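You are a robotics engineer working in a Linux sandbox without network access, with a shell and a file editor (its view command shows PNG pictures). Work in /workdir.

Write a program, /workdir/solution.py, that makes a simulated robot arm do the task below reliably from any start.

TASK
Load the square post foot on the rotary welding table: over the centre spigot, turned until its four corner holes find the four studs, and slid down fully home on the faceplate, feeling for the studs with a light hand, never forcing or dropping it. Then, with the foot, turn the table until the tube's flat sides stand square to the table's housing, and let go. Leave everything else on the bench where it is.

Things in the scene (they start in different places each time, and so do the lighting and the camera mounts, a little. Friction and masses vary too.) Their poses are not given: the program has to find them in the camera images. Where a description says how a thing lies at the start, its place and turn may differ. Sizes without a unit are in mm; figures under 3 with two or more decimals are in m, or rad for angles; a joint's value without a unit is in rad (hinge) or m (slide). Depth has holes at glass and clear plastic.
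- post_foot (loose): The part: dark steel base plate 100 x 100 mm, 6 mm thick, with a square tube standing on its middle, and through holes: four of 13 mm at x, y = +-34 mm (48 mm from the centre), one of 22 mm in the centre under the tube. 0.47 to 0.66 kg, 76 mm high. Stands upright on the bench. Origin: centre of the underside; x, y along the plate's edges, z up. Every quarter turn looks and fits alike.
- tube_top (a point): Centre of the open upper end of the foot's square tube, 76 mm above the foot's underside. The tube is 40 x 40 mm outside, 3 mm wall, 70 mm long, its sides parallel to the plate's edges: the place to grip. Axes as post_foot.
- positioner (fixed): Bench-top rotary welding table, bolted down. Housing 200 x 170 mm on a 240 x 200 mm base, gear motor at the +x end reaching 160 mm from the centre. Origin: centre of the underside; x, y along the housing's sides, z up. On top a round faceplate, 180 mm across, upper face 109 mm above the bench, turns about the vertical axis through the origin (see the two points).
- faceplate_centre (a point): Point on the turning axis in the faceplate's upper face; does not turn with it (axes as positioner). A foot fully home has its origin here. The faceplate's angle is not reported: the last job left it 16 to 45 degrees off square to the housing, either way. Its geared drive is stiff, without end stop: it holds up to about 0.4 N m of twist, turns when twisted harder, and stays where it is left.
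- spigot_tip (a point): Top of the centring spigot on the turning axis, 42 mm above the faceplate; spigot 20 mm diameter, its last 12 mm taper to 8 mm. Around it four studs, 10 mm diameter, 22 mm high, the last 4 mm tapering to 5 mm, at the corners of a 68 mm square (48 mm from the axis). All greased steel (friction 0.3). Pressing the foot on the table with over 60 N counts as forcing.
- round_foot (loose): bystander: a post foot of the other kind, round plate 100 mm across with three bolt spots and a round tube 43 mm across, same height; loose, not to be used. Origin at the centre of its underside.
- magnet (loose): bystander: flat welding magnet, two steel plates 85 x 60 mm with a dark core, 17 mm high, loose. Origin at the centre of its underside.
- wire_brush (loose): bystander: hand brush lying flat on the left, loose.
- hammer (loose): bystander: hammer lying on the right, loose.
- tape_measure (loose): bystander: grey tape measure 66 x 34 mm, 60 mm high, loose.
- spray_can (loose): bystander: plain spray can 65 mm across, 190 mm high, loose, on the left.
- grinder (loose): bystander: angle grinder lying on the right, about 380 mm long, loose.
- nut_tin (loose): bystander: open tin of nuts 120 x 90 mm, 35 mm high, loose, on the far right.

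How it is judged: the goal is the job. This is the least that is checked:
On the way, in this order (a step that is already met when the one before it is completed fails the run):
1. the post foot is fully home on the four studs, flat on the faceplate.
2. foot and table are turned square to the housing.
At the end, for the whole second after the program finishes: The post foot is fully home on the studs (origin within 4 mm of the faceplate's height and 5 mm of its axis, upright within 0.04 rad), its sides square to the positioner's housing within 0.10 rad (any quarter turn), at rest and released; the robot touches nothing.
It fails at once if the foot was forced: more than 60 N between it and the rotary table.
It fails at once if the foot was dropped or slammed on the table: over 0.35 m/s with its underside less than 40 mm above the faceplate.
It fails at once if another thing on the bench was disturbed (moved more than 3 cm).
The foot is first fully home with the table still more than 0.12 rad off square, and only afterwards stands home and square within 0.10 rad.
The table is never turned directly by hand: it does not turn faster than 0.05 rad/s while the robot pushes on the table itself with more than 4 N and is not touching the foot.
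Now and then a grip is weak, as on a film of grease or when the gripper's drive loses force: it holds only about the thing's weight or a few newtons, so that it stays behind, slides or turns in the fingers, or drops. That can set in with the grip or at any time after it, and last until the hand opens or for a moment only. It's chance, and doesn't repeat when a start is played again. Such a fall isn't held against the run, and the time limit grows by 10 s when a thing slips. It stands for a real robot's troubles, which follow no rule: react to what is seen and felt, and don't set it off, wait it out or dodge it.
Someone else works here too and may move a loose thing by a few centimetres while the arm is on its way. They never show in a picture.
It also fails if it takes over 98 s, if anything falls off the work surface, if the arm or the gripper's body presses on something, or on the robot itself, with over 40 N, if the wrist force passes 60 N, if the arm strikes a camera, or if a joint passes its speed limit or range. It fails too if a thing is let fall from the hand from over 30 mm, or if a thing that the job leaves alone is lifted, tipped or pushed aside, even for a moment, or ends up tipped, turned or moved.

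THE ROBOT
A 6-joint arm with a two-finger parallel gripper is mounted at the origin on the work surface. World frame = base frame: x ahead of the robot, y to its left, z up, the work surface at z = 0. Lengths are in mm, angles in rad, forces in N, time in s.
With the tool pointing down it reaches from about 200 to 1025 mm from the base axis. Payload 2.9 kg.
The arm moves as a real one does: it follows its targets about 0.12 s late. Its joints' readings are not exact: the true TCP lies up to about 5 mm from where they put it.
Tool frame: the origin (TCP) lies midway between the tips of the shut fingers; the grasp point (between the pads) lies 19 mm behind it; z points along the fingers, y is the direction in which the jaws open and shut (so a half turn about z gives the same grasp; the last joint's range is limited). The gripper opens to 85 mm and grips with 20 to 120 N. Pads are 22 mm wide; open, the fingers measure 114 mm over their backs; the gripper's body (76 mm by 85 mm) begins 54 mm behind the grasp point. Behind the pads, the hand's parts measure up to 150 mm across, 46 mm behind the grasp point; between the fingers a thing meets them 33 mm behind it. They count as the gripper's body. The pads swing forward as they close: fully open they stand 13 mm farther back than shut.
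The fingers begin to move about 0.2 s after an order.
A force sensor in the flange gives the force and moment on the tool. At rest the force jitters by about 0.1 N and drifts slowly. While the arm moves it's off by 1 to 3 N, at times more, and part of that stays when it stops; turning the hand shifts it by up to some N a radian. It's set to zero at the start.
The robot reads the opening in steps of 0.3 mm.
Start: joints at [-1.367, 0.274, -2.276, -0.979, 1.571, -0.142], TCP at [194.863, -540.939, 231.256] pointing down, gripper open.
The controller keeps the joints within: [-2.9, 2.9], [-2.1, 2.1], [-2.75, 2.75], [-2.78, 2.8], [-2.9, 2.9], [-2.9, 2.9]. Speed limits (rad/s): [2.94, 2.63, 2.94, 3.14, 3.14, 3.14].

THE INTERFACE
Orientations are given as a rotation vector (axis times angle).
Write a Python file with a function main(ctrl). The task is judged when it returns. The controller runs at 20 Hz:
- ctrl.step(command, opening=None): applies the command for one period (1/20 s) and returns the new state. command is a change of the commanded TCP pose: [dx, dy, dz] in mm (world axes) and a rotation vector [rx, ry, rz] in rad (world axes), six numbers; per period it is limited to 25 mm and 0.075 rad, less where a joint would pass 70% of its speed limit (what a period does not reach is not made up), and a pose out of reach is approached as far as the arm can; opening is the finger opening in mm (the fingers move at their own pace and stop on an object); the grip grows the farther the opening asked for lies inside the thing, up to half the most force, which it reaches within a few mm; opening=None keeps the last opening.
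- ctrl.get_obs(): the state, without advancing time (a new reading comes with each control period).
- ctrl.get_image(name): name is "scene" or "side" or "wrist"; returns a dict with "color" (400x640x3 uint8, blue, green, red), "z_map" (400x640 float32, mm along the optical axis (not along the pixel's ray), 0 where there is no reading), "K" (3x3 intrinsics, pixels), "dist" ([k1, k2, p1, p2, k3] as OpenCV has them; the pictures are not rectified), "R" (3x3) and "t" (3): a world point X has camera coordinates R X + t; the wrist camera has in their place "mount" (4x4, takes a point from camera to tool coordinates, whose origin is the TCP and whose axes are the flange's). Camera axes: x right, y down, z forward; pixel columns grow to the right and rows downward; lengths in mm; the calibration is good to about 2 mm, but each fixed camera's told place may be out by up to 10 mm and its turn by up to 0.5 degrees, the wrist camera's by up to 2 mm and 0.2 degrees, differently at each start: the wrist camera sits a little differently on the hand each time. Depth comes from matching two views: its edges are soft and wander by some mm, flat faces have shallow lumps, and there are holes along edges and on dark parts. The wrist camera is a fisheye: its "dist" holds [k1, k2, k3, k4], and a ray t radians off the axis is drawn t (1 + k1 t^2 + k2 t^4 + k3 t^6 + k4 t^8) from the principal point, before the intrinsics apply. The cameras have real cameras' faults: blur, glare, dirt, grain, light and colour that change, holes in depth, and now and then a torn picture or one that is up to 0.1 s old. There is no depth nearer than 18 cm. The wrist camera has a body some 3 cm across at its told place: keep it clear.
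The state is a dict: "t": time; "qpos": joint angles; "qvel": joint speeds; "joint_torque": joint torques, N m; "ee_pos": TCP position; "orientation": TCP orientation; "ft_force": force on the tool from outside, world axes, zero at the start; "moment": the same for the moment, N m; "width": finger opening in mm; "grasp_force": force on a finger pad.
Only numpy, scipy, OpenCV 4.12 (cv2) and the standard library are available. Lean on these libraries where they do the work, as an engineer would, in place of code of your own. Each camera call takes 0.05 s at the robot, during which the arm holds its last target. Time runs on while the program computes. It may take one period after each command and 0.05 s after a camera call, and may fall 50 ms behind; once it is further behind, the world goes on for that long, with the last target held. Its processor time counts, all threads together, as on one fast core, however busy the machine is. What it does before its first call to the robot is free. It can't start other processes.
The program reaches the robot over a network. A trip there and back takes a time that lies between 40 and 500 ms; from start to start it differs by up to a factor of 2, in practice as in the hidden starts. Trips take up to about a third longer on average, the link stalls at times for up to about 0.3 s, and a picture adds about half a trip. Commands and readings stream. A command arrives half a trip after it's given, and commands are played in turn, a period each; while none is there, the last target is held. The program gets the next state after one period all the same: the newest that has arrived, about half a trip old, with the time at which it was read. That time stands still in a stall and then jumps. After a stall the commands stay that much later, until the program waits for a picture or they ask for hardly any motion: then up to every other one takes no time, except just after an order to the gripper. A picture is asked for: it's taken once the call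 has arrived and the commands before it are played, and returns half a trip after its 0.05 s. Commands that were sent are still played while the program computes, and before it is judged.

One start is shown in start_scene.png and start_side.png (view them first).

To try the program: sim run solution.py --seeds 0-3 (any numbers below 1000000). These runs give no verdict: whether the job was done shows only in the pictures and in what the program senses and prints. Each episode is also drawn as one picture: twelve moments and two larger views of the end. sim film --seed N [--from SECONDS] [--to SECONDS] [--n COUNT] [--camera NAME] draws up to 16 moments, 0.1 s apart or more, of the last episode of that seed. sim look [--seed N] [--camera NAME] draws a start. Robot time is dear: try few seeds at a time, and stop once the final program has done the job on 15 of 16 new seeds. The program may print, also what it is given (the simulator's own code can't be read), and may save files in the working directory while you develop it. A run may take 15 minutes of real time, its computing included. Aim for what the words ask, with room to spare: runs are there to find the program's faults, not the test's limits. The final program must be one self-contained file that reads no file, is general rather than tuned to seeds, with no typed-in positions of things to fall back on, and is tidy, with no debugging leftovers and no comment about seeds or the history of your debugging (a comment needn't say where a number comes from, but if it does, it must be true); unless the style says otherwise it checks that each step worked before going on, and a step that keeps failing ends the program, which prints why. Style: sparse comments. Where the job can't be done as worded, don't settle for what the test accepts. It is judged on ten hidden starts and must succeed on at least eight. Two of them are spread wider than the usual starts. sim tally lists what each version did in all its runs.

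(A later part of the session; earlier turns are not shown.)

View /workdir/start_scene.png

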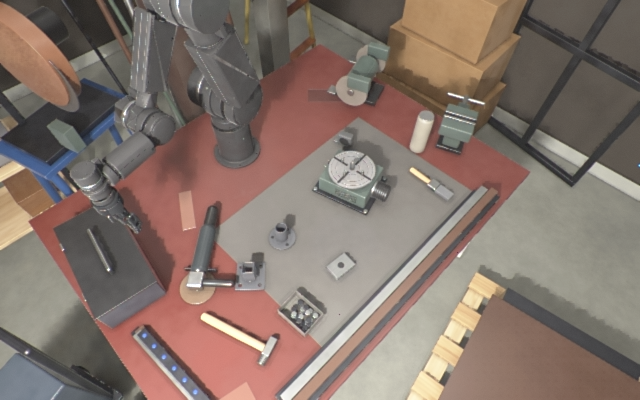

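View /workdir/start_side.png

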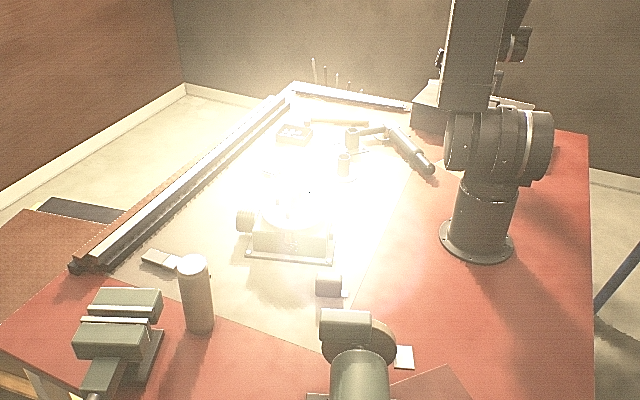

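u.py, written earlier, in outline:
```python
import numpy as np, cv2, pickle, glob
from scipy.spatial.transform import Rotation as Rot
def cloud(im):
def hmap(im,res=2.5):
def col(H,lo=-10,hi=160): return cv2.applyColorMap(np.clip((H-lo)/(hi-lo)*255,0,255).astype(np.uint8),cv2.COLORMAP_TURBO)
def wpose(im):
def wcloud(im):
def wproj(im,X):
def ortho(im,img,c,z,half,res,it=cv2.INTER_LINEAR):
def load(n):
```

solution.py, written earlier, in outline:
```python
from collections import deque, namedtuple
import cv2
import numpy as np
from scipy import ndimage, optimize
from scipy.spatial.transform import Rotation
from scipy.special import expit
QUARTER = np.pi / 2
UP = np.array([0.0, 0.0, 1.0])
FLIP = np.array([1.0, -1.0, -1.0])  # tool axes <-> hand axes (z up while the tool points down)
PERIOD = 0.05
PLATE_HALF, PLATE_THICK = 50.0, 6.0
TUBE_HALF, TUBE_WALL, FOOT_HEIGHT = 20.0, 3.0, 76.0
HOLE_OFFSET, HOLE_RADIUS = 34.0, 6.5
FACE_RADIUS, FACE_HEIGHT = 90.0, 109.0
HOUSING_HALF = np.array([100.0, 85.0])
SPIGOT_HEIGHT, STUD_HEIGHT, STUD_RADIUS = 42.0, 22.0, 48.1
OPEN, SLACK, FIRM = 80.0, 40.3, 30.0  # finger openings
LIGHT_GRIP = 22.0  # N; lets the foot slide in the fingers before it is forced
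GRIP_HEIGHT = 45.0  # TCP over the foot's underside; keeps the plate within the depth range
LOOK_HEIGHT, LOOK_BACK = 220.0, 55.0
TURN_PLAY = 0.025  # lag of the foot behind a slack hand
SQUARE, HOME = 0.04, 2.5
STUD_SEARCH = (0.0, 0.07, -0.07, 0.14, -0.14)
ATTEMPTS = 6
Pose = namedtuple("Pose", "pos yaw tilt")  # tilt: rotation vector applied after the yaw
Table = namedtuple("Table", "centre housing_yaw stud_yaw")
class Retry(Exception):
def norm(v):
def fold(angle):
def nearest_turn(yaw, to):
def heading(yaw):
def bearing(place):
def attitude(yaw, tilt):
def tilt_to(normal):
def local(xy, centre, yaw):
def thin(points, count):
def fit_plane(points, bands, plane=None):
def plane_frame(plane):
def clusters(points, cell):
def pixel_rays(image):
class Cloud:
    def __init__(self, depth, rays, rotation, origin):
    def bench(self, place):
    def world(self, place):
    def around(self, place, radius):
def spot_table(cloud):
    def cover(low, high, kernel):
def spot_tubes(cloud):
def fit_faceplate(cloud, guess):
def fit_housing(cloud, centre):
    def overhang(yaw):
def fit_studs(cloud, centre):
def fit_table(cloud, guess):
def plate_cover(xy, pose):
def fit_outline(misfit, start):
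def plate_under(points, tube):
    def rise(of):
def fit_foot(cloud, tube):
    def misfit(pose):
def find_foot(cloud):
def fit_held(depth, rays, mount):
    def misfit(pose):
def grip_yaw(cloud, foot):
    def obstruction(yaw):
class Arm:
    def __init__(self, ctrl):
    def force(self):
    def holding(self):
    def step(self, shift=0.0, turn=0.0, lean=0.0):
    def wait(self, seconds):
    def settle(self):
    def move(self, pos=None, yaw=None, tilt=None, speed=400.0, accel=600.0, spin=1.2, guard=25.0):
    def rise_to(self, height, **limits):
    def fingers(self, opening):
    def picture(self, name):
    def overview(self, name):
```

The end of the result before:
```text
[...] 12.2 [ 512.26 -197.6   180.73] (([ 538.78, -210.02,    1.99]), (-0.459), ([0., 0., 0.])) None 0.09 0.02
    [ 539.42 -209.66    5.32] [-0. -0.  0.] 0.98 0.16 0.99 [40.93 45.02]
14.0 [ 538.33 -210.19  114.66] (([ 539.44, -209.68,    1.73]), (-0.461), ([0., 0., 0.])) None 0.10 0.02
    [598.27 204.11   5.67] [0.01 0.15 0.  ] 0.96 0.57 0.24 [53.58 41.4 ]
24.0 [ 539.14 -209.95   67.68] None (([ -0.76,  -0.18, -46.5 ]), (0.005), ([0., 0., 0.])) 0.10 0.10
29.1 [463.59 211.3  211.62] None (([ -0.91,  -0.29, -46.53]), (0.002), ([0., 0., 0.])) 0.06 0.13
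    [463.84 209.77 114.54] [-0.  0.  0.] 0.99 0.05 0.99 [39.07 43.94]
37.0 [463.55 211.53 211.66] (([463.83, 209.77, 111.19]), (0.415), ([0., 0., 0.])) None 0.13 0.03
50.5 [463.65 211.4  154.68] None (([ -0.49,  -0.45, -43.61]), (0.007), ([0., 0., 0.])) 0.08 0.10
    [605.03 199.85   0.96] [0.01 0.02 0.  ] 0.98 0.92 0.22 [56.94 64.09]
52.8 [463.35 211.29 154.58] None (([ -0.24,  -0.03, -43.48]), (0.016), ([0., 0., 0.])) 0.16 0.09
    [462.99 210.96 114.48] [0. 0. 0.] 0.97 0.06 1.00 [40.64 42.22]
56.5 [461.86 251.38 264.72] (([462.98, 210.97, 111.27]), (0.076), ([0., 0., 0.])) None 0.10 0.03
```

```bash
cd /workdir; rm -f d/cap*; cat solution.py hook.py > dev.py; sim run dev.py --seeds 4-7
```

```text
seed 4: ran (59.17 s, 0.36 s of it while the program computed)
  peaks (forces smoothed over 0.04 s; joint_speed as a share of its limit): {'wrist_N': 27.76, 'joint_speed': 0.4}
  printed:
    d/run_2496.pkl
    At 44 s: the hand met an obstacle.
    Done: the foot is home, 0.016 rad off square.
seed 5: ran (83.02 s, 0.6 s of it while the program computed)
  peaks (forces smoothed over 0.04 s; joint_speed as a share of its limit): {'wrist_N': 3.7, 'joint_speed': 0.46}
  printed:
    d/run_1966.pkl
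    At 18 s: the foot is not to be seen between the fingers.
    At 30 s: the foot is not to be seen between the fingers.
    At 43 s: the foot is not to be seen between the fingers.
    At 55 s: the foot is not to be seen between the fingers.
    At 68 s: the foot is not to be seen between the fingers.
    At 80 s: the foot is not to be seen between the fingers.
    Giving up: the foot is not to be seen between the fingers.
seed 6: ran (84.23 s, 0.76 s of it while the program computed)
  peaks (forces smoothed over 0.04 s; joint_speed as a share of its limit): {'wrist_N': 2.78, 'joint_speed': 0.4}
  printed:
    d/run_2467.pkl
    At 22 s: the tube is not between the fingers.
    At 34 s: the tube is not between the fingers.
    At 46 s: the tube is not between the fingers.
    At 58 s: the tube is not between the fingers.
    At 70 s: the tube is not between the fingers.
    At 81 s: the tube is not between the fingers.
    Giving up: the tube is not between the fingers.
seed 7: ran (86.61 s, 0.7 s of it while the program computed)
  peaks (forces smoothed over 0.04 s; joint_speed as a share of its limit): {'wrist_N': 2.58, 'joint_speed': 0.38}
  printed:
    d/run_8287.pkl
    At 22 s: the foot is not to be seen between the fingers.
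    At 34 s: the foot is not to be seen between the fingers.
    At 47 s: the foot is not to be seen between the fingers.
    At 59 s: the foot is not to be seen between the fingers.
    At 71 s: the foot is not to be seen between the fingers.
    At 84 s: the foot is not to be seen between the fingers.
    Giving up: the foot is not to be seen between the fingers.
seed 4 drawn, picture: /workdir/pics/film_18_4.png
seed 5 drawn, picture: /workdir/pics/film_18_5.png
seed 6 drawn, picture: /workdir/pics/film_18_6.png
seed 7 drawn, picture: /workdir/pics/film_18_7.png
4 run
```

```bash
cd /workdir; cat > t4.py <<'E'
from solution import *
from u import load,wpose,glob,pickle,col,show
import sys
r=[]
for n in (1966,2467,8287):
    log,pics=load(n); rays=pixel_rays(pics[1]); row=[]
    for p in pics[1:10]:
        T=wpose(p); a=find_foot(Cloud(p['z_map'],rays,T[:3,:3],T[:3,3])); b=fit_held(p['z_map'],rays,p['mount'])
        print('%.1f'%p['obs']['t'],p['obs']['ee_pos'],a and (a.pos,round(fold(a.yaw),3),a.tilt),b and (b.pos,round(b.yaw,3),b.tilt))
    q=[p for p in pics if p['obs']['ee_pos'][2]<60][0]
    r+=[np.hstack([q['color'][110:330,190:490],col(q['z_map'],170,210)[110:330,190:490]])]
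cv2.imwrite('a.png',cv2.resize(np.vstack(r),None,fx=2,fy=2))
log,pics=load(2496); show(log,16,48,4)
E
python3 t4.py | sed 's/np.float64//g;s/array//g'
```

View /workdir/a.png

```text
4.5 [483.46 112.22 220.46] None None
5.8 [486.75 122.07 220.38] None None
10.0 [ 319.83 -184.57  231.55] (([ 374.75, -207.57,    0.68]), (-0.519), ([0., 0., 0.])) None
13.6 [ 386.15 -211.82  134.36] (([ 375.86, -207.14,   -0.08]), (-0.51), ([0., 0., 0.])) None
17.3 [ 387.22 -211.32   57.4 ] None None
17.6 [ 387.22 -211.32   57.4 ] None None
17.9 [ 387.22 -211.32   57.4 ] None None
22.6 [ 339.07 -185.05  233.04] (([ 375.32, -207.4 ,    0.59]), (-0.513), ([0., 0., 0.])) None
26.1 [ 387.17 -211.98  134.57] (([ 375.67, -207.05,    0.05]), (-0.508), ([0., 0., 0.])) None
6.3 [459.76 232.94 230.38] None None
9.8 [490.18 203.8  230.31] None None
14.9 [ 514.47 -273.98  230.07] (([ 554.46, -303.54,    1.48]), (0.081), ([0., 0., 0.])) None
18.5 [ 561.76 -308.04  132.09] (([ 555.61, -303.06,    1.61]), (0.081), ([0., 0., 0.])) None
22.1 [ 563.13 -307.72   57.18] None (([ -6.82,   5.5 , -55.33]), (0.004), ([0., 0., 0.]))
26.8 [ 514.87 -281.43  230.49] (([ 554.71, -303.71,    1.53]), (0.09), ([0., 0., 0.])) None
30.3 [ 562.12 -308.28  132.51] (([ 555.43, -303.24,    1.64]), (0.084), ([0., 0., 0.])) None
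33.9 [ 563.14 -308.1    56.61] None (([ -6.88,   5.63, -54.79]), (0.012), ([0., 0., 0.]))
38.6 [ 514.67 -281.57  230.52] (([ 554.42, -303.51,    1.49]), (0.096), ([0., 0., 0.])) None
6.7 [464.27 292.86 233.54] None None
9.5 [468.27 291.59 233.49] None None
14.2 [ 418.92 -189.85  233.53] (([ 464.13, -219.92,    1.53]), (-0.106), ([0., 0., 0.])) None
17.8 [ 473.26 -225.85  135.54] (([ 465.02, -219.42,    1.35]), (-0.118), ([0., 0., 0.])) None
21.4 [ 474.18 -225.42   59.37] None None
21.7 [ 474.18 -225.42   59.37] None None
21.9 [ 474.18 -225.42   59.37] None None
26.6 [ 424.64 -202.07  234.01] (([ 464.21, -219.95,    1.56]), (-0.111), ([0., 0., 0.])) None
30.2 [ 473.94 -226.3   136.3 ] (([ 465.07, -219.43,    1.33]), (-0.115), ([0., 0., 0.])) None
16.08 [ 549.95 -145.89   50.55] [ 0.28 -0.35 -5.5 ] 0.153 0.154 [ 0.75 -0.29] F [-1.05  2.    6.03] M [ 0.09  0.69 -0.08] 39.2 60
16.27 [ 549.95 -145.89   60.45] [  0.28  -0.35 -15.4 ] 0.153 0.154 [ 0.75 -0.29] F [-1.12  2.01  5.53] M [ 0.1   0.7  -0.08] 39.2 60
16.45 [ 549.95 -145.89   62.31] [ -0.44  -0.05 -13.87] 0.153 0.154 [-5.29  2.3 ] F [ 3.36  0.44 -6.43] M [ 0.02 -0.08  0.04] 39.2 61
16.68 [ 549.95 -145.89   62.31] [ 3.31 -1.65  2.43] 0.153 0.154 [ 7.35 -3.09] F [ 4.22 -1.16 -4.43] M [-0.04 -0.14  0.03] 39.2 61
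16.88 [ 549.95 -145.89   62.31] [ 1.05 -0.68  1.75] 0.153 0.154 [ 2.69 -1.1 ] F [ 3.27 -0.99 -5.79] M [-0.03 -0.09  0.04] 39.2 61
17.35 [ 549.95 -145.89   62.81] [ 0.57 -0.48  0.97] 0.153 0.154 [ 1.64 -0.65] F [ 3.06 -0.84 -5.34] M [-0.02 -0.12  0.03] 39.2 61
17.56 [ 549.95 -145.89   72.91] [ 0.34 -0.38 -9.36] 0.153 0.154 [ 0.76 -0.27] F [ 3.62 -0.43 -5.01] M [-0.02 -0.14  0.02] 39.2 61
17.76 [ 549.95 -145.89  100.31] [ -2.25   0.72 -35.79] 0.153 0.154 [-9.32  4.03] F [ 4.9  -0.52 -6.84] M [-0.01 -0.16  0.03] 39.2 61
17.94 [ 549.95 -145.89  140.54] [ -1.5    0.4  -54.58] 0.153 0.154 [-6.85  2.97] F [ 3.6  -0.17 -6.77] M [-0.02 -0.14  0.02] 39.2 61
18.15 [ 549.95 -145.89  182.35] [ -3.24   1.14 -60.47] 0.153 0.154 [-9.03  3.9 ] F [ 4.1  -0.63 -5.8 ] M [-0.02 -0.17  0.03] 39.2 61
18.35 [ 549.95 -145.89  213.74] [ -5.63   2.17 -50.78] 0.153 0.154 [-11.64   5.02] F [ 3.22 -2.16 -7.08] M [-0.03 -0.14  0.01] 39.2 61
18.56 [ 549.95 -145.89  227.99] [ -4.12   1.53 -25.56] 0.153 0.154 [-6.23  2.71] F [ 1.76 -0.19 -4.77] M [-0.02 -0.13  0.03] 39.2 61
18.76 [ 549.97 -145.81  229.57] [-3.61  1.23 -6.33] 0.153 0.154 [-4.28  1.88] F [ 3.1   0.08 -4.33] M [-0.02 -0.09  0.02] 39.2 61
18.96 [ 551.19 -138.12  229.57] [-2.55 -7.44 -0.97] 0.166 0.154 [-2.5   1.12] F [ 3.65 -0.92 -5.57] M [-0.04 -0.18  0.05] 39.2 61
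19.16 [ 555.73 -109.58  229.57] [ -5.99 -32.92  -0.77] 0.213 0.159 [-2.44  1.06] F [ 4.05 -1.07 -5.66] M [-0.1  -0.13  0.03] 39.2 61
19.36 [563.59 -60.24 229.57] [ -8.67 -61.23   0.14] 0.296 0.195 [-0.96  0.39] F [ 2.77 -1.27 -4.61] M [-0.14 -0.09  0.03] 39.2 61
19.55 [573.15  -0.2  229.57] [-10.52 -80.19   1.87] 0.397 0.264 [ 1.98 -0.53] F [ 3.91 -0.3  -5.99] M [ 0.   -0.15  0.03] 39.2 61
19.76 [582.12  56.15 229.57] [-13.1  -78.4    2.78] 0.491 0.360 [ 3.73 -0.64] F [ 2.46 -0.53 -8.08] M [-0.02 -0.09  0.04] 39.2 61
19.94 [588.44  95.86 229.57] [-10.13 -63.53   6.59] 0.557 0.452 [10.41 -0.84] F [ 4.72 -0.15 -6.07] M [ 0.05 -0.12  0.04] 39.2 61
20.13 [591.19 113.13 229.57] [ -5.58 -33.72   6.24] 0.586 0.531 [9.73 0.03] F [ 4.76  1.22 -5.57] M [ 0.09 -0.11  0.05] 39.2 61
20.35 [591.49 114.99 229.57] [-0.94 -6.14  4.28] 0.589 0.580 [6.45 0.36] F [ 3.75  0.94 -4.64] M [ 0.12 -0.15  0.05] 39.2 61
20.56 [591.49 114.99 229.57] [-0.15 -0.72  0.95] 0.589 0.589 [0.64 0.08] F [ 4.56 -0.32 -5.07] M [ 0.01 -0.16  0.05] 39.2 61
20.73 [591.49 114.99 229.57] [-0.22 -0.72  0.65] 0.589 0.589 [0.05 0.05] F [ 4.23 -0.26 -5.04] M [-0.02 -0.13  0.05] 39.2 61
21.24 [591.52 115.01 228.24] [ 0.4  -0.7   2.07] 0.589 0.589 [0.49 0.07] F [ 3.25  0.17 -4.79] M [-0.01 -0.11  0.04] 39.2 61
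21.44 [591.68 115.11 222.1 ] [ 0.11 -0.59  7.53] 0.589 0.589 [-0.64  0.01] F [ 3.79  0.19 -4.51] M [-0.01 -0.14  0.03] 39.2 61
21.65 [591.91 115.25 213.01] [ 1.98 -0.19 13.58] 0.589 0.590 [2.67 0.2 ] F [ 4.3   0.83 -4.08] M [ 0.01 -0.15  0.02] 39.2 61
21.85 [592.09 115.36 205.76] [ 1.37 -0.32 12.13] 0.589 0.590 [2.02 0.16] F [ 3.32  0.61 -5.29] M [ 0.02 -0.12  0.04] 39.2 61
22.03 [592.15 115.4  203.4 ] [-0.09 -0.44  5.05] 0.589 0.590 [-1.42 -0.03] F [ 5.59  1.65 -5.27] M [ 0.01 -0.14  0.06] 39.2 61
22.24 [592.15 115.4  203.37] [ 0.06 -0.43  0.56] 0.589 0.589 [-1.09 -0.01] F [ 4.65  0.64 -5.32] M [-0.01 -0.16  0.04] 39.2 61
22.45 [592.15 115.4  203.37] [ 0.21 -0.42  0.5 ] 0.589 0.588 [-0.02  0.04] F [ 4.52  1.04 -5.12] M [ 0.02 -0.14  0.04] 39.2 61
22.63 [592.15 115.4  203.37] [ 0.23 -0.42  0.51] 0.589 0.588 [0.06 0.05] F [ 4.32  0.63 -4.8 ] M [ 0.02 -0.15  0.05] 39.4 48
22.84 [592.15 115.4  203.37] [ 0.23 -0.42  0.52] 0.589 0.588 [0.07 0.05] F [ 4.56  0.87 -4.97] M [ 0.02 -0.13  0.03] 39.4 48
23.03 [592.15 115.4  203.37] [ 0.23 -0.42  0.52] 0.589 0.588 [0.08 0.05] F [ 4.54  0.79 -5.05] M [ 0.02 -0.14  0.05] 39.4 48
23.24 [592.15 115.4  203.37] [ 0.23 -0.42  0.52] 0.589 0.588 [0.08 0.05] F [ 4.57  0.57 -4.68] M [ 0.01 -0.14  0.03] 39.7 27
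23.44 [592.15 115.4  203.37] [-0.29 -0.08  0.16] 0.589 0.589 [-0.76  0.  ] F [ 4.58  0.41 -4.91] M [ 0.01 -0.15  0.04] 39.7 27
23.64 [592.15 115.4  202.77] [-0.57  0.07  0.57] 0.589 0.589 [-1.21 -0.02] F [ 4.74  0.31 -5.14] M [ 0.01 -0.16  0.05] 39.7 27
23.85 [592.15 115.4  201.97] [-0.34  0.09  1.61] 0.589 0.589 [-0.21  0.03] F [ 4.77  0.38 -4.66] M [ 0.02 -0.15  0.05] 39.7 27
24.03 [592.15 115.4  201.17] [0.1  0.11 2.4 ] 0.589 0.589 [1.24 0.12] F [ 4.1   0.55 -4.73] M [-0.   -0.13  0.04] 39.7 27
24.24 [592.15 115.4  200.37] [0.26 0.12 1.72] 0.589 0.589 [0.3  0.06] F [ 3.9   0.1  -4.98] M [-0.02 -0.12  0.06] 39.7 27
24.45 [592.15 115.4  199.57] [-0.33  0.09  1.3 ] 0.589 0.589 [-0.69  0.01] F [ 3.94  0.54 -5.3 ] M [ 0.01 -0.11  0.04] 39.7 27
24.65 [592.15 115.4  198.77] [0.   0.11 1.57] 0.589 0.589 [-0.04  0.04] F [ 4.44  0.69 -5.12] M [ 0.01 -0.15  0.05] 39.7 27
24.85 [592.15 115.4  197.97] [0.32 0.12 1.81] 0.589 0.589 [0.54 0.08] F [ 4.77  0.49 -4.8 ] M [ 0.   -0.19  0.05] 39.7 27
25.04 [592.15 115.4  197.31] [-0.32  0.09  1.21] 0.589 0.589 [-0.68  0.  ] F [ 3.83  0.11 -5.04] M [-0.   -0.13  0.03] 39.7 27
25.25 [592.15 115.4  197.05] [0.01 0.11 0.9 ] 0.589 0.591 [-0.08  0.04] F [ 3.77  0.31 -5.44] M [ 0.   -0.12  0.04] 39.7 27
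25.43 [592.15 115.4  196.79] [0.14 0.11 0.93] 0.589 0.591 [0.14 0.05] F [ 3.8   0.03 -5.08] M [-0.01 -0.13  0.03] 39.7 27
25.65 [592.15 115.4  196.53] [0.26 0.12 1.06] 0.589 0.591 [0.47 0.07] F [ 4.48 -0.13 -5.12] M [ 0.01 -0.19  0.04] 39.7 27
25.82 [592.15 115.4  196.27] [-0.42  0.08  0.54] 0.589 0.591 [-0.86 -0.  ] F [ 4.51  0.21 -5.01] M [-0.01 -0.13  0.03] 39.7 27
25.98 [592.15 115.4  196.01] [-0.32  0.09  0.67] 0.589 0.591 [-0.65  0.01] F [ 4.36  0.38 -4.58] M [ 0.03 -0.15  0.05] 39.7 27
26.24 [592.15 115.4  195.81] [-0.19  0.1   0.64] 0.589 0.591 [-0.44  0.02] F [ 4.72  0.5  -4.81] M [ 0.01 -0.14  0.05] 39.7 27
26.43 [592.15 115.4  195.55] [-0.03 -0.2   0.76] 0.589 0.590 [-0.23  0.03] F [ 4.32  0.55 -5.08] M [ 0.01 -0.13  0.04] 39.7 27
26.61 [592.15 115.4  195.29] [ 0.12 -0.5   0.87] 0.589 0.590 [-0.06  0.04] F [ 4.29  0.37 -5.02] M [ 0.01 -0.12  0.05] 39.7 27
26.84 [592.15 115.4  195.03] [ 0.24 -0.5   0.92] 0.589 0.590 [0.16 0.05] F [ 3.76  0.56 -5.12] M [ 0.01 -0.13  0.04] 39.7 27
27.05 [592.15 115.4  194.64] [ 0.36 -0.5   1.14] 0.589 0.590 [0.37 0.07] F [ 3.56  0.71 -4.96] M [ 0.03 -0.12  0.04] 39.7 27
27.25 [592.15 115.4  193.84] [ 0.48 -0.49  1.76] 0.589 0.590 [0.61 0.08] F [ 4.16  0.84 -4.65] M [ 0.02 -0.13  0.05] 39.7 27
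27.44 [592.15 115.4  193.04] [-0.18 -0.52  1.38] 0.589 0.590 [-0.6   0.01] F [ 3.96  0.62 -4.8 ] M [ 0.01 -0.13  0.05] 39.7 27
27.63 [592.15 115.4  192.24] [ 0.05 -0.51  1.54] 0.589 0.590 [-0.25  0.03] F [ 4.03  0.36 -4.62] M [ 0.02 -0.14  0.04] 39.7 27
27.85 [592.15 115.4  191.44] [ 0.41 -0.49  1.78] 0.589 0.590 [0.47 0.08] F [ 4.47 -0.22 -4.84] M [ 0.01 -0.14  0.06] 39.7 27
28.05 [592.15 115.4  190.64] [-0.21 -0.52  1.3 ] 0.589 0.590 [-0.7   0.01] F [ 3.99 -0.2  -5.51] M [-0.02 -0.13  0.05] 39.7 27
28.25 [592.15 115.4  189.84] [ 0.07 -0.51  1.52] 0.589 0.590 [-0.16  0.04] F [ 4.16 -0.47 -5.74] M [-0.01 -0.14  0.06] 39.7 27
28.44 [592.15 115.4  189.24] [ 0.38 -0.49  1.59] 0.589 0.590 [0.41 0.07] F [ 4.31 -0.58 -5.23] M [-0.03 -0.14  0.04] 39.7 27
28.65 [592.15 115.4  188.44] [-0.21 -0.53  1.15] 0.589 0.590 [-0.72  0.  ] F [ 3.81 -0.36 -4.78] M [-0.01 -0.11  0.06] 39.7 27
28.84 [592.15 115.4  187.64] [ 0.   -0.51  1.58] 0.589 0.590 [-0.2   0.03] F [ 4.04 -0.29 -4.98] M [-0.01 -0.15  0.05] 39.7 27
29.02 [592.15 115.4  186.84] [ 0.26 -0.5   1.84] 0.589 0.590 [0.2  0.06] F [ 4.08  0.44 -5.04] M [ 0.01 -0.13  0.04] 39.7 27
29.23 [592.15 115.4  186.04] [ 0.16 -0.5   1.72] 0.589 0.589 [0.01 0.05] F [ 3.86  0.27 -5.58] M [ 0.   -0.13  0.05] 39.7 27
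29.45 [592.15 115.4  185.24] [-0.04 -0.77  1.46] 0.589 0.588 [-0.31 -1.11] F [ 4.32  0.39 -5.54] M [ 0.02 -0.14  0.04] 39.7 27
29.64 [592.15 115.4  184.44] [ 0.26 -0.76  1.72] 0.589 0.588 [ 0.23 -1.08] F [ 3.84 -0.14 -6.05] M [ 0.01 -0.12  0.05] 39.7 27
29.83 [592.15 115.4  183.64] [ 0.28 -0.75  1.78] 0.589 0.588 [ 0.31 -1.07] F [ 4.35 -0.08 -5.84] M [ 0.03 -0.15  0.04] 39.7 27
30.02 [592.15 115.4  182.84] [-0.14 -0.78  1.49] 0.589 0.588 [-0.5  -1.12] F [ 4.32 -0.62 -5.26] M [ 0.   -0.13  0.05] 39.7 27
30.23 [592.15 115.4  182.04] [ 0.17 -0.76  1.72] 0.589 0.588 [ 0.06 -1.08] F [ 4.01  0.64 -5.34] M [ 0.11 -0.08  0.05] 39.7 27
30.44 [592.15 115.4  181.24] [ 0.36 -0.73  1.81] 0.589 0.588 [ 0.43 -1.03] F [ 4.43  1.57 -5.5 ] M [ 0.29 -0.04  0.04] 39.7 27
30.63 [592.15 115.4  180.44] [-0.13 -0.77  1.46] 0.589 0.588 [-0.48 -1.1 ] F [ 3.93  1.52 -5.29] M [ 0.12 -0.09  0.04] 39.7 27
30.84 [592.15 115.4  179.64] [ 0.16 -0.74  1.65] 0.589 0.588 [ 0.03 -1.05] F [ 3.16  2.3  -4.71] M [0.31 0.08 0.04] 39.7 27
31.05 [592.13 115.42 178.84] [ 0.33 -0.75  1.74] 0.589 0.588 [ 0.34 -1.01] F [ 3.42  2.59 -5.14] M [0.51 0.05 0.03] 39.7 27
31.22 [592.13 115.43 178.04] [-0.1  -0.79  1.54] 0.589 0.588 [-0.45 -1.1 ] F [ 4.22  0.9  -5.23] M [ 0.15 -0.08  0.05] 39.7 27
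31.45 [592.13 115.43 177.37] [ 0.11 -0.58  1.44] 0.589 0.588 [-0.09 -0.16] F [ 3.81  0.07 -5.51] M [ 0.   -0.13  0.05] 39.7 27
31.65 [592.13 115.43 177.11] [ 0.08 -0.58  0.89] 0.589 0.588 [-0.15 -0.17] F [ 3.74 -0.13 -5.06] M [-0.   -0.11  0.05] 39.7 27
31.85 [592.13 115.43 176.85] [ 0.08 -0.58  0.72] 0.589 0.588 [-0.19 -0.17] F [ 4.08 -0.37 -5.44] M [-0.01 -0.13  0.04] 39.7 27
32.04 [592.13 115.43 176.59] [ 0.12 -0.58  0.86] 0.589 0.588 [-0.02 -0.16] F [ 3.94 -0.55 -5.2 ] M [-0.01 -0.14  0.05] 39.7 27
32.25 [592.13 115.43 176.33] [ 0.11 -0.58  0.84] 0.589 0.588 [-0.06 -0.16] F [ 3.61 -0.61 -5.59] M [ 0.01 -0.12  0.02] 39.7 27
32.43 [592.13 115.43 176.07] [ 0.1  -0.58  0.84] 0.589 0.588 [-0.09 -0.16] F [ 3.72 -0.36 -5.78] M [ 0.01 -0.11  0.01] 39.7 27
32.64 [592.13 115.43 175.81] [ 0.1  -0.58  0.83] 0.589 0.590 [-0.09 -0.16] F [ 3.48 -0.01 -5.72] M [ 0.01 -0.12  0.03] 39.7 27
32.84 [592.13 115.43 175.55] [ 0.11 -0.58  0.83] 0.589 0.590 [-0.08 -0.16] F [ 3.33  0.13 -5.58] M [-0.   -0.11  0.05] 39.7 27
33.02 [592.13 115.43 175.29] [ 0.11 -0.58  0.85] 0.589 0.590 [-0.09 -0.16] F [ 3.59  0.   -5.61] M [ 0.   -0.12  0.04] 39.7 27
33.24 [592.13 115.43 175.03] [ 0.01 -0.08  0.83] 0.589 0.591 [-0.09 -0.16] F [ 3.71  0.05 -5.4 ] M [ 0.   -0.13  0.03] 39.7 27
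33.45 [592.13 115.43 174.64] [ 0.01 -0.08  0.95] 0.589 0.591 [-0.08 -0.16] F [ 3.93  0.17 -5.41] M [ 0.01 -0.13  0.04] 39.7 27
33.65 [592.13 115.43 173.84] [ 0.02 -0.09  1.49] 0.589 0.591 [-0.04 -0.16] F [ 4.05  0.13 -5.61] M [ 0.   -0.14  0.03] 39.7 27
33.84 [592.13 115.43 173.04] [0.   0.18 1.61] 0.589 0.591 [-0.1   0.98] F [ 4.55  0.14 -5.12] M [-0.   -0.12  0.04] 39.7 27
33.84 [592.13 115.43 172.84] [0.   0.18 1.81] 0.589 0.591 [-0.1   0.98] F [ 4.55  0.14 -5.12] M [-0.   -0.12  0.04] 39.7 27
34.24 [592.13 115.43 172.24] [0.   0.17 1.4 ] 0.589 0.591 [-0.14  0.98] F [ 4.63 -0.09 -5.28] M [ 0.01 -0.13  0.05] 39.7 27
34.45 [592.13 115.43 171.44] [0.26 0.19 2.35] 0.589 0.591 [0.91 1.04] F [ 4.11 -0.19 -5.73] M [-0.02 -0.13  0.05] 39.7 27
34.64 [592.13 115.43 170.64] [0.15 0.18 1.75] 0.589 0.591 [-0.22  0.97] F [ 4.14 -0.13 -5.22] M [-0.   -0.14  0.04] 39.7 27
34.85 [592.13 115.43 169.84] [-0.31  0.15  1.54] 0.589 0.591 [-0.83  0.94] F [ 4.45 -0.14 -5.89] M [-0.01 -0.14  0.04] 39.7 27
35.03 [592.13 115.43 169.04] [-0.04  0.17  1.89] 0.589 0.591 [-0.2   0.97] F [ 4.57 -0.01 -5.22] M [ 0.   -0.14  0.05] 39.7 27
35.24 [592.13 115.43 168.24] [0.23 0.19 2.04] 0.589 0.591 [0.26 1.  ] F [ 4.16 -0.21 -5.3 ] M [-0.01 -0.16  0.04] 39.7 27
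35.44 [592.13 115.43 167.44] [-0.15  0.17  1.78] 0.589 0.591 [-0.4   0.96] F [ 3.91 -0.35 -5.5 ] M [ 0.01 -0.13  0.04] 39.7 27
35.61 [592.13 115.43 166.64] [-0.24  0.16  1.85] 0.589 0.591 [-0.57  0.95] F [ 3.96 -0.01 -5.71] M [-0.   -0.13  0.04] 39.7 27
35.84 [592.13 115.43 165.84] [0.06 0.18 1.93] 0.589 0.591 [-0.03  0.98] F [ 3.64  0.38 -5.17] M [ 0.01 -0.13  0.02] 39.7 27
36.02 [592.13 115.43 165.04] [ 0.3  -0.11  2.15] 0.589 0.591 [ 0.45 -0.33] F [ 4.32  0.45 -5.19] M [ 0.01 -0.14  0.06] 39.7 27
36.24 [592.13 115.43 164.24] [-0.31 -0.15  1.65] 0.589 0.589 [-0.68 -0.4 ] F [ 4.71  0.49 -5.59] M [ 0.02 -0.15  0.05] 39.7 27
36.45 [592.13 115.43 163.44] [-0.1  -0.14  1.77] 0.589 0.589 [-0.27 -0.37] F [ 4.59  0.31 -5.54] M [ 0.   -0.16  0.05] 39.7 27
36.63 [592.13 115.43 162.64] [ 0.12 -0.12  1.99] 0.589 0.589 [ 0.13 -0.35] F [ 4.52  0.08 -5.13] M [ 0.   -0.16  0.05] 39.7 27
36.84 [592.13 115.43 161.84] [ 0.37 -0.11  2.13] 0.589 0.589 [ 0.56 -0.32] F [ 4.61  0.34 -5.2 ] M [ 0.02 -0.16  0.05] 39.7 27
37.05 [592.13 115.43 161.04] [-0.32 -0.15  1.62] 0.589 0.589 [-0.67 -0.39] F [ 4.69  0.19 -5.6 ] M [ 0.02 -0.15  0.06] 39.7 27
37.25 [592.13 115.43 160.24] [ 0.03 -0.67  1.79] 0.589 0.588 [-0.21 -0.36] F [ 4.21 -0.04 -5.91] M [ 0.02 -0.15  0.06] 39.7 27
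37.27 [592.13 115.43 159.84] [ 0.05 -0.67  2.14] 0.589 0.588 [-0.18 -0.36] F [ 4.05  0.37 -5.6 ] M [ 0.04 -0.12  0.04] 39.7 27
37.62 [592.13 115.43 159.24] [ 0.4  -0.63  1.62] 0.589 0.588 [ 0.35 -0.29] F [ 3.44  1.94 -4.94] M [0.39 0.14 0.04] 39.7 27
37.85 [592.13 115.43 158.44] [-0.15 -0.68  1.48] 0.589 0.588 [-0.49 -0.39] F [ 4.75 -0.21 -6.01] M [ 0.02 -0.14  0.06] 39.7 27
38.04 [592.13 115.43 157.64] [ 0.05 -0.67  1.65] 0.589 0.588 [-0.17 -0.36] F [ 4.03  0.1  -5.94] M [ 0.04 -0.11  0.05] 39.7 27
38.25 [592.13 115.43 156.84] [ 0.27 -0.65  1.74] 0.589 0.588 [ 0.17 -0.32] F [ 3.59  0.25 -4.86] M [0.19 0.03 0.05] 39.7 27
38.45 [592.13 115.43 156.04] [ 0.26 -0.65  1.77] 0.589 0.588 [ 0.24 -0.32] F [ 4.33  0.36 -4.56] M [ 0.21 -0.08  0.05] 39.7 27
38.61 [592.13 115.43 155.64] [-0.17 -0.68  1.21] 0.589 0.588 [-0.59 -0.39] F [ 4.7  -0.37 -5.3 ] M [-0.02 -0.16  0.04] 39.7 27
38.83 [592.13 115.43 155.38] [ 0.03 -0.67  0.78] 0.589 0.588 [-0.28 -0.37] F [ 3.96  0.19 -5.73] M [ 0.03 -0.12  0.05] 39.7 27
39.05 [592.13 115.43 155.19] [ 0.13 -0.66  0.75] 0.589 0.588 [-0.05 -0.35] F [ 3.92  0.54 -5.62] M [ 0.1  -0.05  0.04] 39.7 27
39.24 [592.13 115.43 154.93] [ 0.2  -0.65  0.88] 0.589 0.588 [ 0.12 -0.33] F [ 3.67  1.12 -5.5 ] M [ 0.16 -0.02  0.04] 39.7 27
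39.44 [592.13 115.43 154.67] [ 0.26 -0.65  0.93] 0.589 0.589 [ 0.2  -0.32] F [ 3.54  1.17 -5.12] M [0.23 0.02 0.04] 39.7 27
39.63 [592.13 115.43 154.41] [ 0.32 -0.64  0.97] 0.589 0.590 [ 0.28 -0.31] F [ 3.54  1.59 -5.22] M [0.29 0.07 0.04] 39.7 27
39.83 [592.13 115.43 154.15] [-0.16 -0.68  0.66] 0.589 0.590 [-0.53 -0.39] F [ 3.95  0.42 -5.68] M [ 0.03 -0.12  0.03] 39.7 27
40.02 [592.13 115.43 153.89] [-0.24 -0.69  0.6 ] 0.589 0.590 [-0.69 -0.39] F [ 3.87  0.55 -5.5 ] M [ 0.02 -0.13  0.04] 39.7 27
40.19 [592.13 115.43 153.63] [-0.17 -0.68  0.71] 0.589 0.590 [-0.53 -0.39] F [ 3.58  0.43 -4.63] M [-0.01 -0.1   0.03] 39.7 27
40.45 [592.13 115.43 153.86] [ 0.01 -0.67  0.41] 0.589 0.590 [ 0.08 -0.35] F [ 1.79  0.83 -0.17] M [-0.02  0.2  -0.01] 39.7 27
40.63 [592.13 115.43 153.86] [ 0.08 -0.66  0.38] 0.589 0.590 [ 0.33 -0.33] F [0.03 0.88 3.73] M [ 0.01  0.51 -0.04] 39.7 28
40.84 [592.13 115.43 153.86] [ 0.08 -0.67  0.37] 0.589 0.590 [ 0.29 -0.34] F [ 3.94 -0.16 -0.25] M [-0.02 -0.12  0.05] 40.4 0
41.05 [592.13 115.43 153.86] [ 0.1  -0.67  0.39] 0.589 0.590 [ 0.34 -0.34] F [ 4.52 -0.03  0.34] M [-0.01 -0.13  0.05] 40.4 0
41.52 [592.13 115.43 153.86] [ 0.1  -0.67  0.38] 0.590 0.590 [ 0.34 -0.34] F [ 4.36 -0.2   0.15] M [-0.01 -0.13  0.04] 40.4 0
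41.71 [592.13 115.43 153.86] [ 0.1  -0.67  0.39] 0.594 0.590 [ 0.34 -0.34] F [ 4.33 -0.06 -0.02] M [-0.01 -0.14  0.06] 40.4 0
41.91 [592.13 115.43 153.86] [ 0.1  -0.67  0.38] 0.615 0.590 [ 0.34 -0.34] F [ 4.33 -0.32  0.34] M [ 0.   -0.14  0.06] 40.4 0
42.11 [592.13 115.43 153.86] [ 0.07 -0.52  0.39] 0.656 0.602 [ 0.34 -0.35] F [ 4.12 -0.27  0.33] M [-0.07 -0.12  0.03] 40.4 0
42.30 [592.13 115.43 153.86] [ 0.01 -0.22  0.39] 0.719 0.634 [ 0.36 -0.31] F [4.67 0.88 1.  ] M [ 0.16 -0.2  -0.14] 40.4 4
42.49 [592.13 115.43 153.86] [-0.07  0.12  0.33] 0.801 0.684 [-0.01  0.83] F [3.71 5.82 6.55] M [ 0.94  0.07 -0.41] 40.4 11
42.72 [592.13 115.43 153.86] [-0.1   0.28  0.32] 0.894 0.766 [-0.09  1.58] F [1.48 4.14 8.36] M [ 0.7   0.61 -0.42] 40.4 12
42.90 [592.13 115.43 153.86] [-0.12  0.41  0.31] 0.992 0.847 [-0.16  2.09] F [-2.13  7.26  9.82] M [ 1.11  1.15 -0.44] 40.4 13
43.11 [592.13 115.43 153.86] [-0.18  0.6   0.3 ] 1.086 0.948 [-0.2   2.04] F [-4.72  5.49 10.86] M [ 0.76  1.75 -0.4 ] 40.4 13
43.31 [592.13 115.43 153.86] [-0.22  0.75  0.29] 1.167 1.044 [-0.23  2.07] F [-8.88  6.11 13.39] M [ 0.98  2.45 -0.44] 40.4 15
43.52 [592.13 115.43 153.86] [-0.26  0.87  0.28] 1.230 1.135 [-0.25  2.09] F [-12.35   6.64  16.39] M [ 1.05  3.14 -0.41] 40.4 16
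43.72 [591.99 115.88 154.  ] [-0.15  0.49  0.14] 1.254 1.206 [-0.28  2.09] F [-13.77   8.11  17.44] M [ 1.11  3.61 -0.38] 40.4 16
43.91 [591.85 116.33 154.14] [-0.06  0.11 -0.04] 1.254 1.249 [-0.47  2.01] F [-11.61   4.23  20.5 ] M [ 0.58  3.23 -0.3 ] 40.4 15
44.11 [591.85 116.33 154.14] [-0.08  0.2  -0.04] 1.254 1.254 [-0.49  1.86] F [-9.01 -1.92 19.69] M [-0.61  2.72 -0.29] 40.4 16
44.32 [591.85 116.33 154.14] [-0.36  0.2  -0.38] 1.254 1.254 [-1.8   1.85] F [ 5.04  1.57 -0.68] M [ 0.06 -0.18  0.08] 58.5 0
44.52 [591.85 116.33 154.14] [-0.36  0.2  -0.38] 1.254 1.255 [-1.8   1.84] F [ 5.24  1.65 -0.35] M [ 0.06 -0.16  0.07] 80.1 0
44.71 [591.85 116.33 154.3 ] [-0.36  0.2  -0.54] 1.254 1.255 [-1.79  1.84] F [ 5.34  1.97 -0.14] M [ 0.06 -0.16  0.06] 80.1 0
44.91 [591.85 116.33 166.46] [ -0.36   0.2  -12.69] 1.254 1.255 [-1.79  1.84] F [ 5.4   1.82 -0.38] M [ 0.06 -0.17  0.06] 80.1 0
45.10 [591.85 116.33 191.82] [ -2.96  -0.16 -37.83] 1.254 1.255 [-11.27   0.42] F [ 5.33  1.97 -1.55] M [ 0.06 -0.17  0.06] 80.1 0
45.32 [591.85 116.33 203.98] [ -2.03  -0.25 -23.87] 1.254 1.255 [-6.43 -0.  ] F [5.86 1.62 0.83] M [ 0.05 -0.16  0.07] 80.1 0
45.51 [591.13 114.11 206.04] [ 0.49  2.08 -3.7 ] 1.254 1.255 [1.82 0.48] F [5.53 1.41 0.01] M [ 0.04 -0.18  0.07] 80.1 0
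45.71 [585.94  98.22 219.64] [  5.31  17.94 -15.05] 1.254 1.255 [-0.99  0.31] F [ 4.83  1.93 -0.11] M [ 0.07 -0.15  0.05] 80.1 0
45.91 [578.55  75.58 239.  ] [ 11.54  33.   -26.28] 1.254 1.259 [-0.77  0.34] F [ 4.74  2.45 -0.14] M [ 0.1  -0.16  0.06] 80.1 0
46.10 [574.59  63.46 249.38] [  8.89  22.1  -16.22] 1.254 1.255 [ 3.83 -0.8 ] F [5.34 0.9  0.07] M [ 0.04 -0.15  0.06] 80.1 0
46.32 [574.35  62.73 250.  ] [2.47 2.75 0.33] 1.254 1.253 [ 5.87 -1.  ] F [4.72 0.83 0.47] M [ 0.02 -0.14  0.07] 80.1 0
46.50 [574.35  62.73 250.  ] [ 0.58 -0.67  1.58] 1.254 1.253 [ 2.25 -0.91] F [ 4.87  1.99 -0.55] M [ 0.05 -0.15  0.07] 80.1 0
46.98 [574.35  62.73 250.  ] [ 0.17 -0.66  1.18] 1.254 1.254 [ 1.15 -0.87] F [ 4.97  1.53 -0.22] M [ 0.07 -0.16  0.06] 80.1 0
47.18 [574.5   63.15 250.  ] [ 0.01 -1.08  1.17] 1.241 1.254 [ 1.13 -0.87] F [ 5.03  1.63 -0.28] M [ 0.04 -0.15  0.06] 80.1 0
47.27 [575.08  64.9  250.  ] [-0.58 -2.82  1.17] 1.187 1.254 [ 1.12 -0.87] F [ 5.12  1.54 -0.48] M [ 0.04 -0.15  0.05] 80.1 0
47.58 [576.27  68.42 250.  ] [-1.76 -6.34  1.17] 1.078 1.229 [ 1.13 -0.87] F [ 4.16  1.95 -0.15] M [ 0.06 -0.13  0.06] 80.1 0
47.77 [578.05  73.7  250.  ] [ -3.91 -10.86   0.87] 0.914 1.170 [-0.1  -0.83] F [5.13 0.47 0.38] M [ 0.   -0.18  0.06] 80.1 0
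47.98 [580.31  80.4  250.  ] [ -7.18 -13.61  -1.42] 0.707 1.048 [-4.93 -0.71] F [5.69 0.12 0.44] M [ 0.   -0.18  0.06] 80.1 0
```

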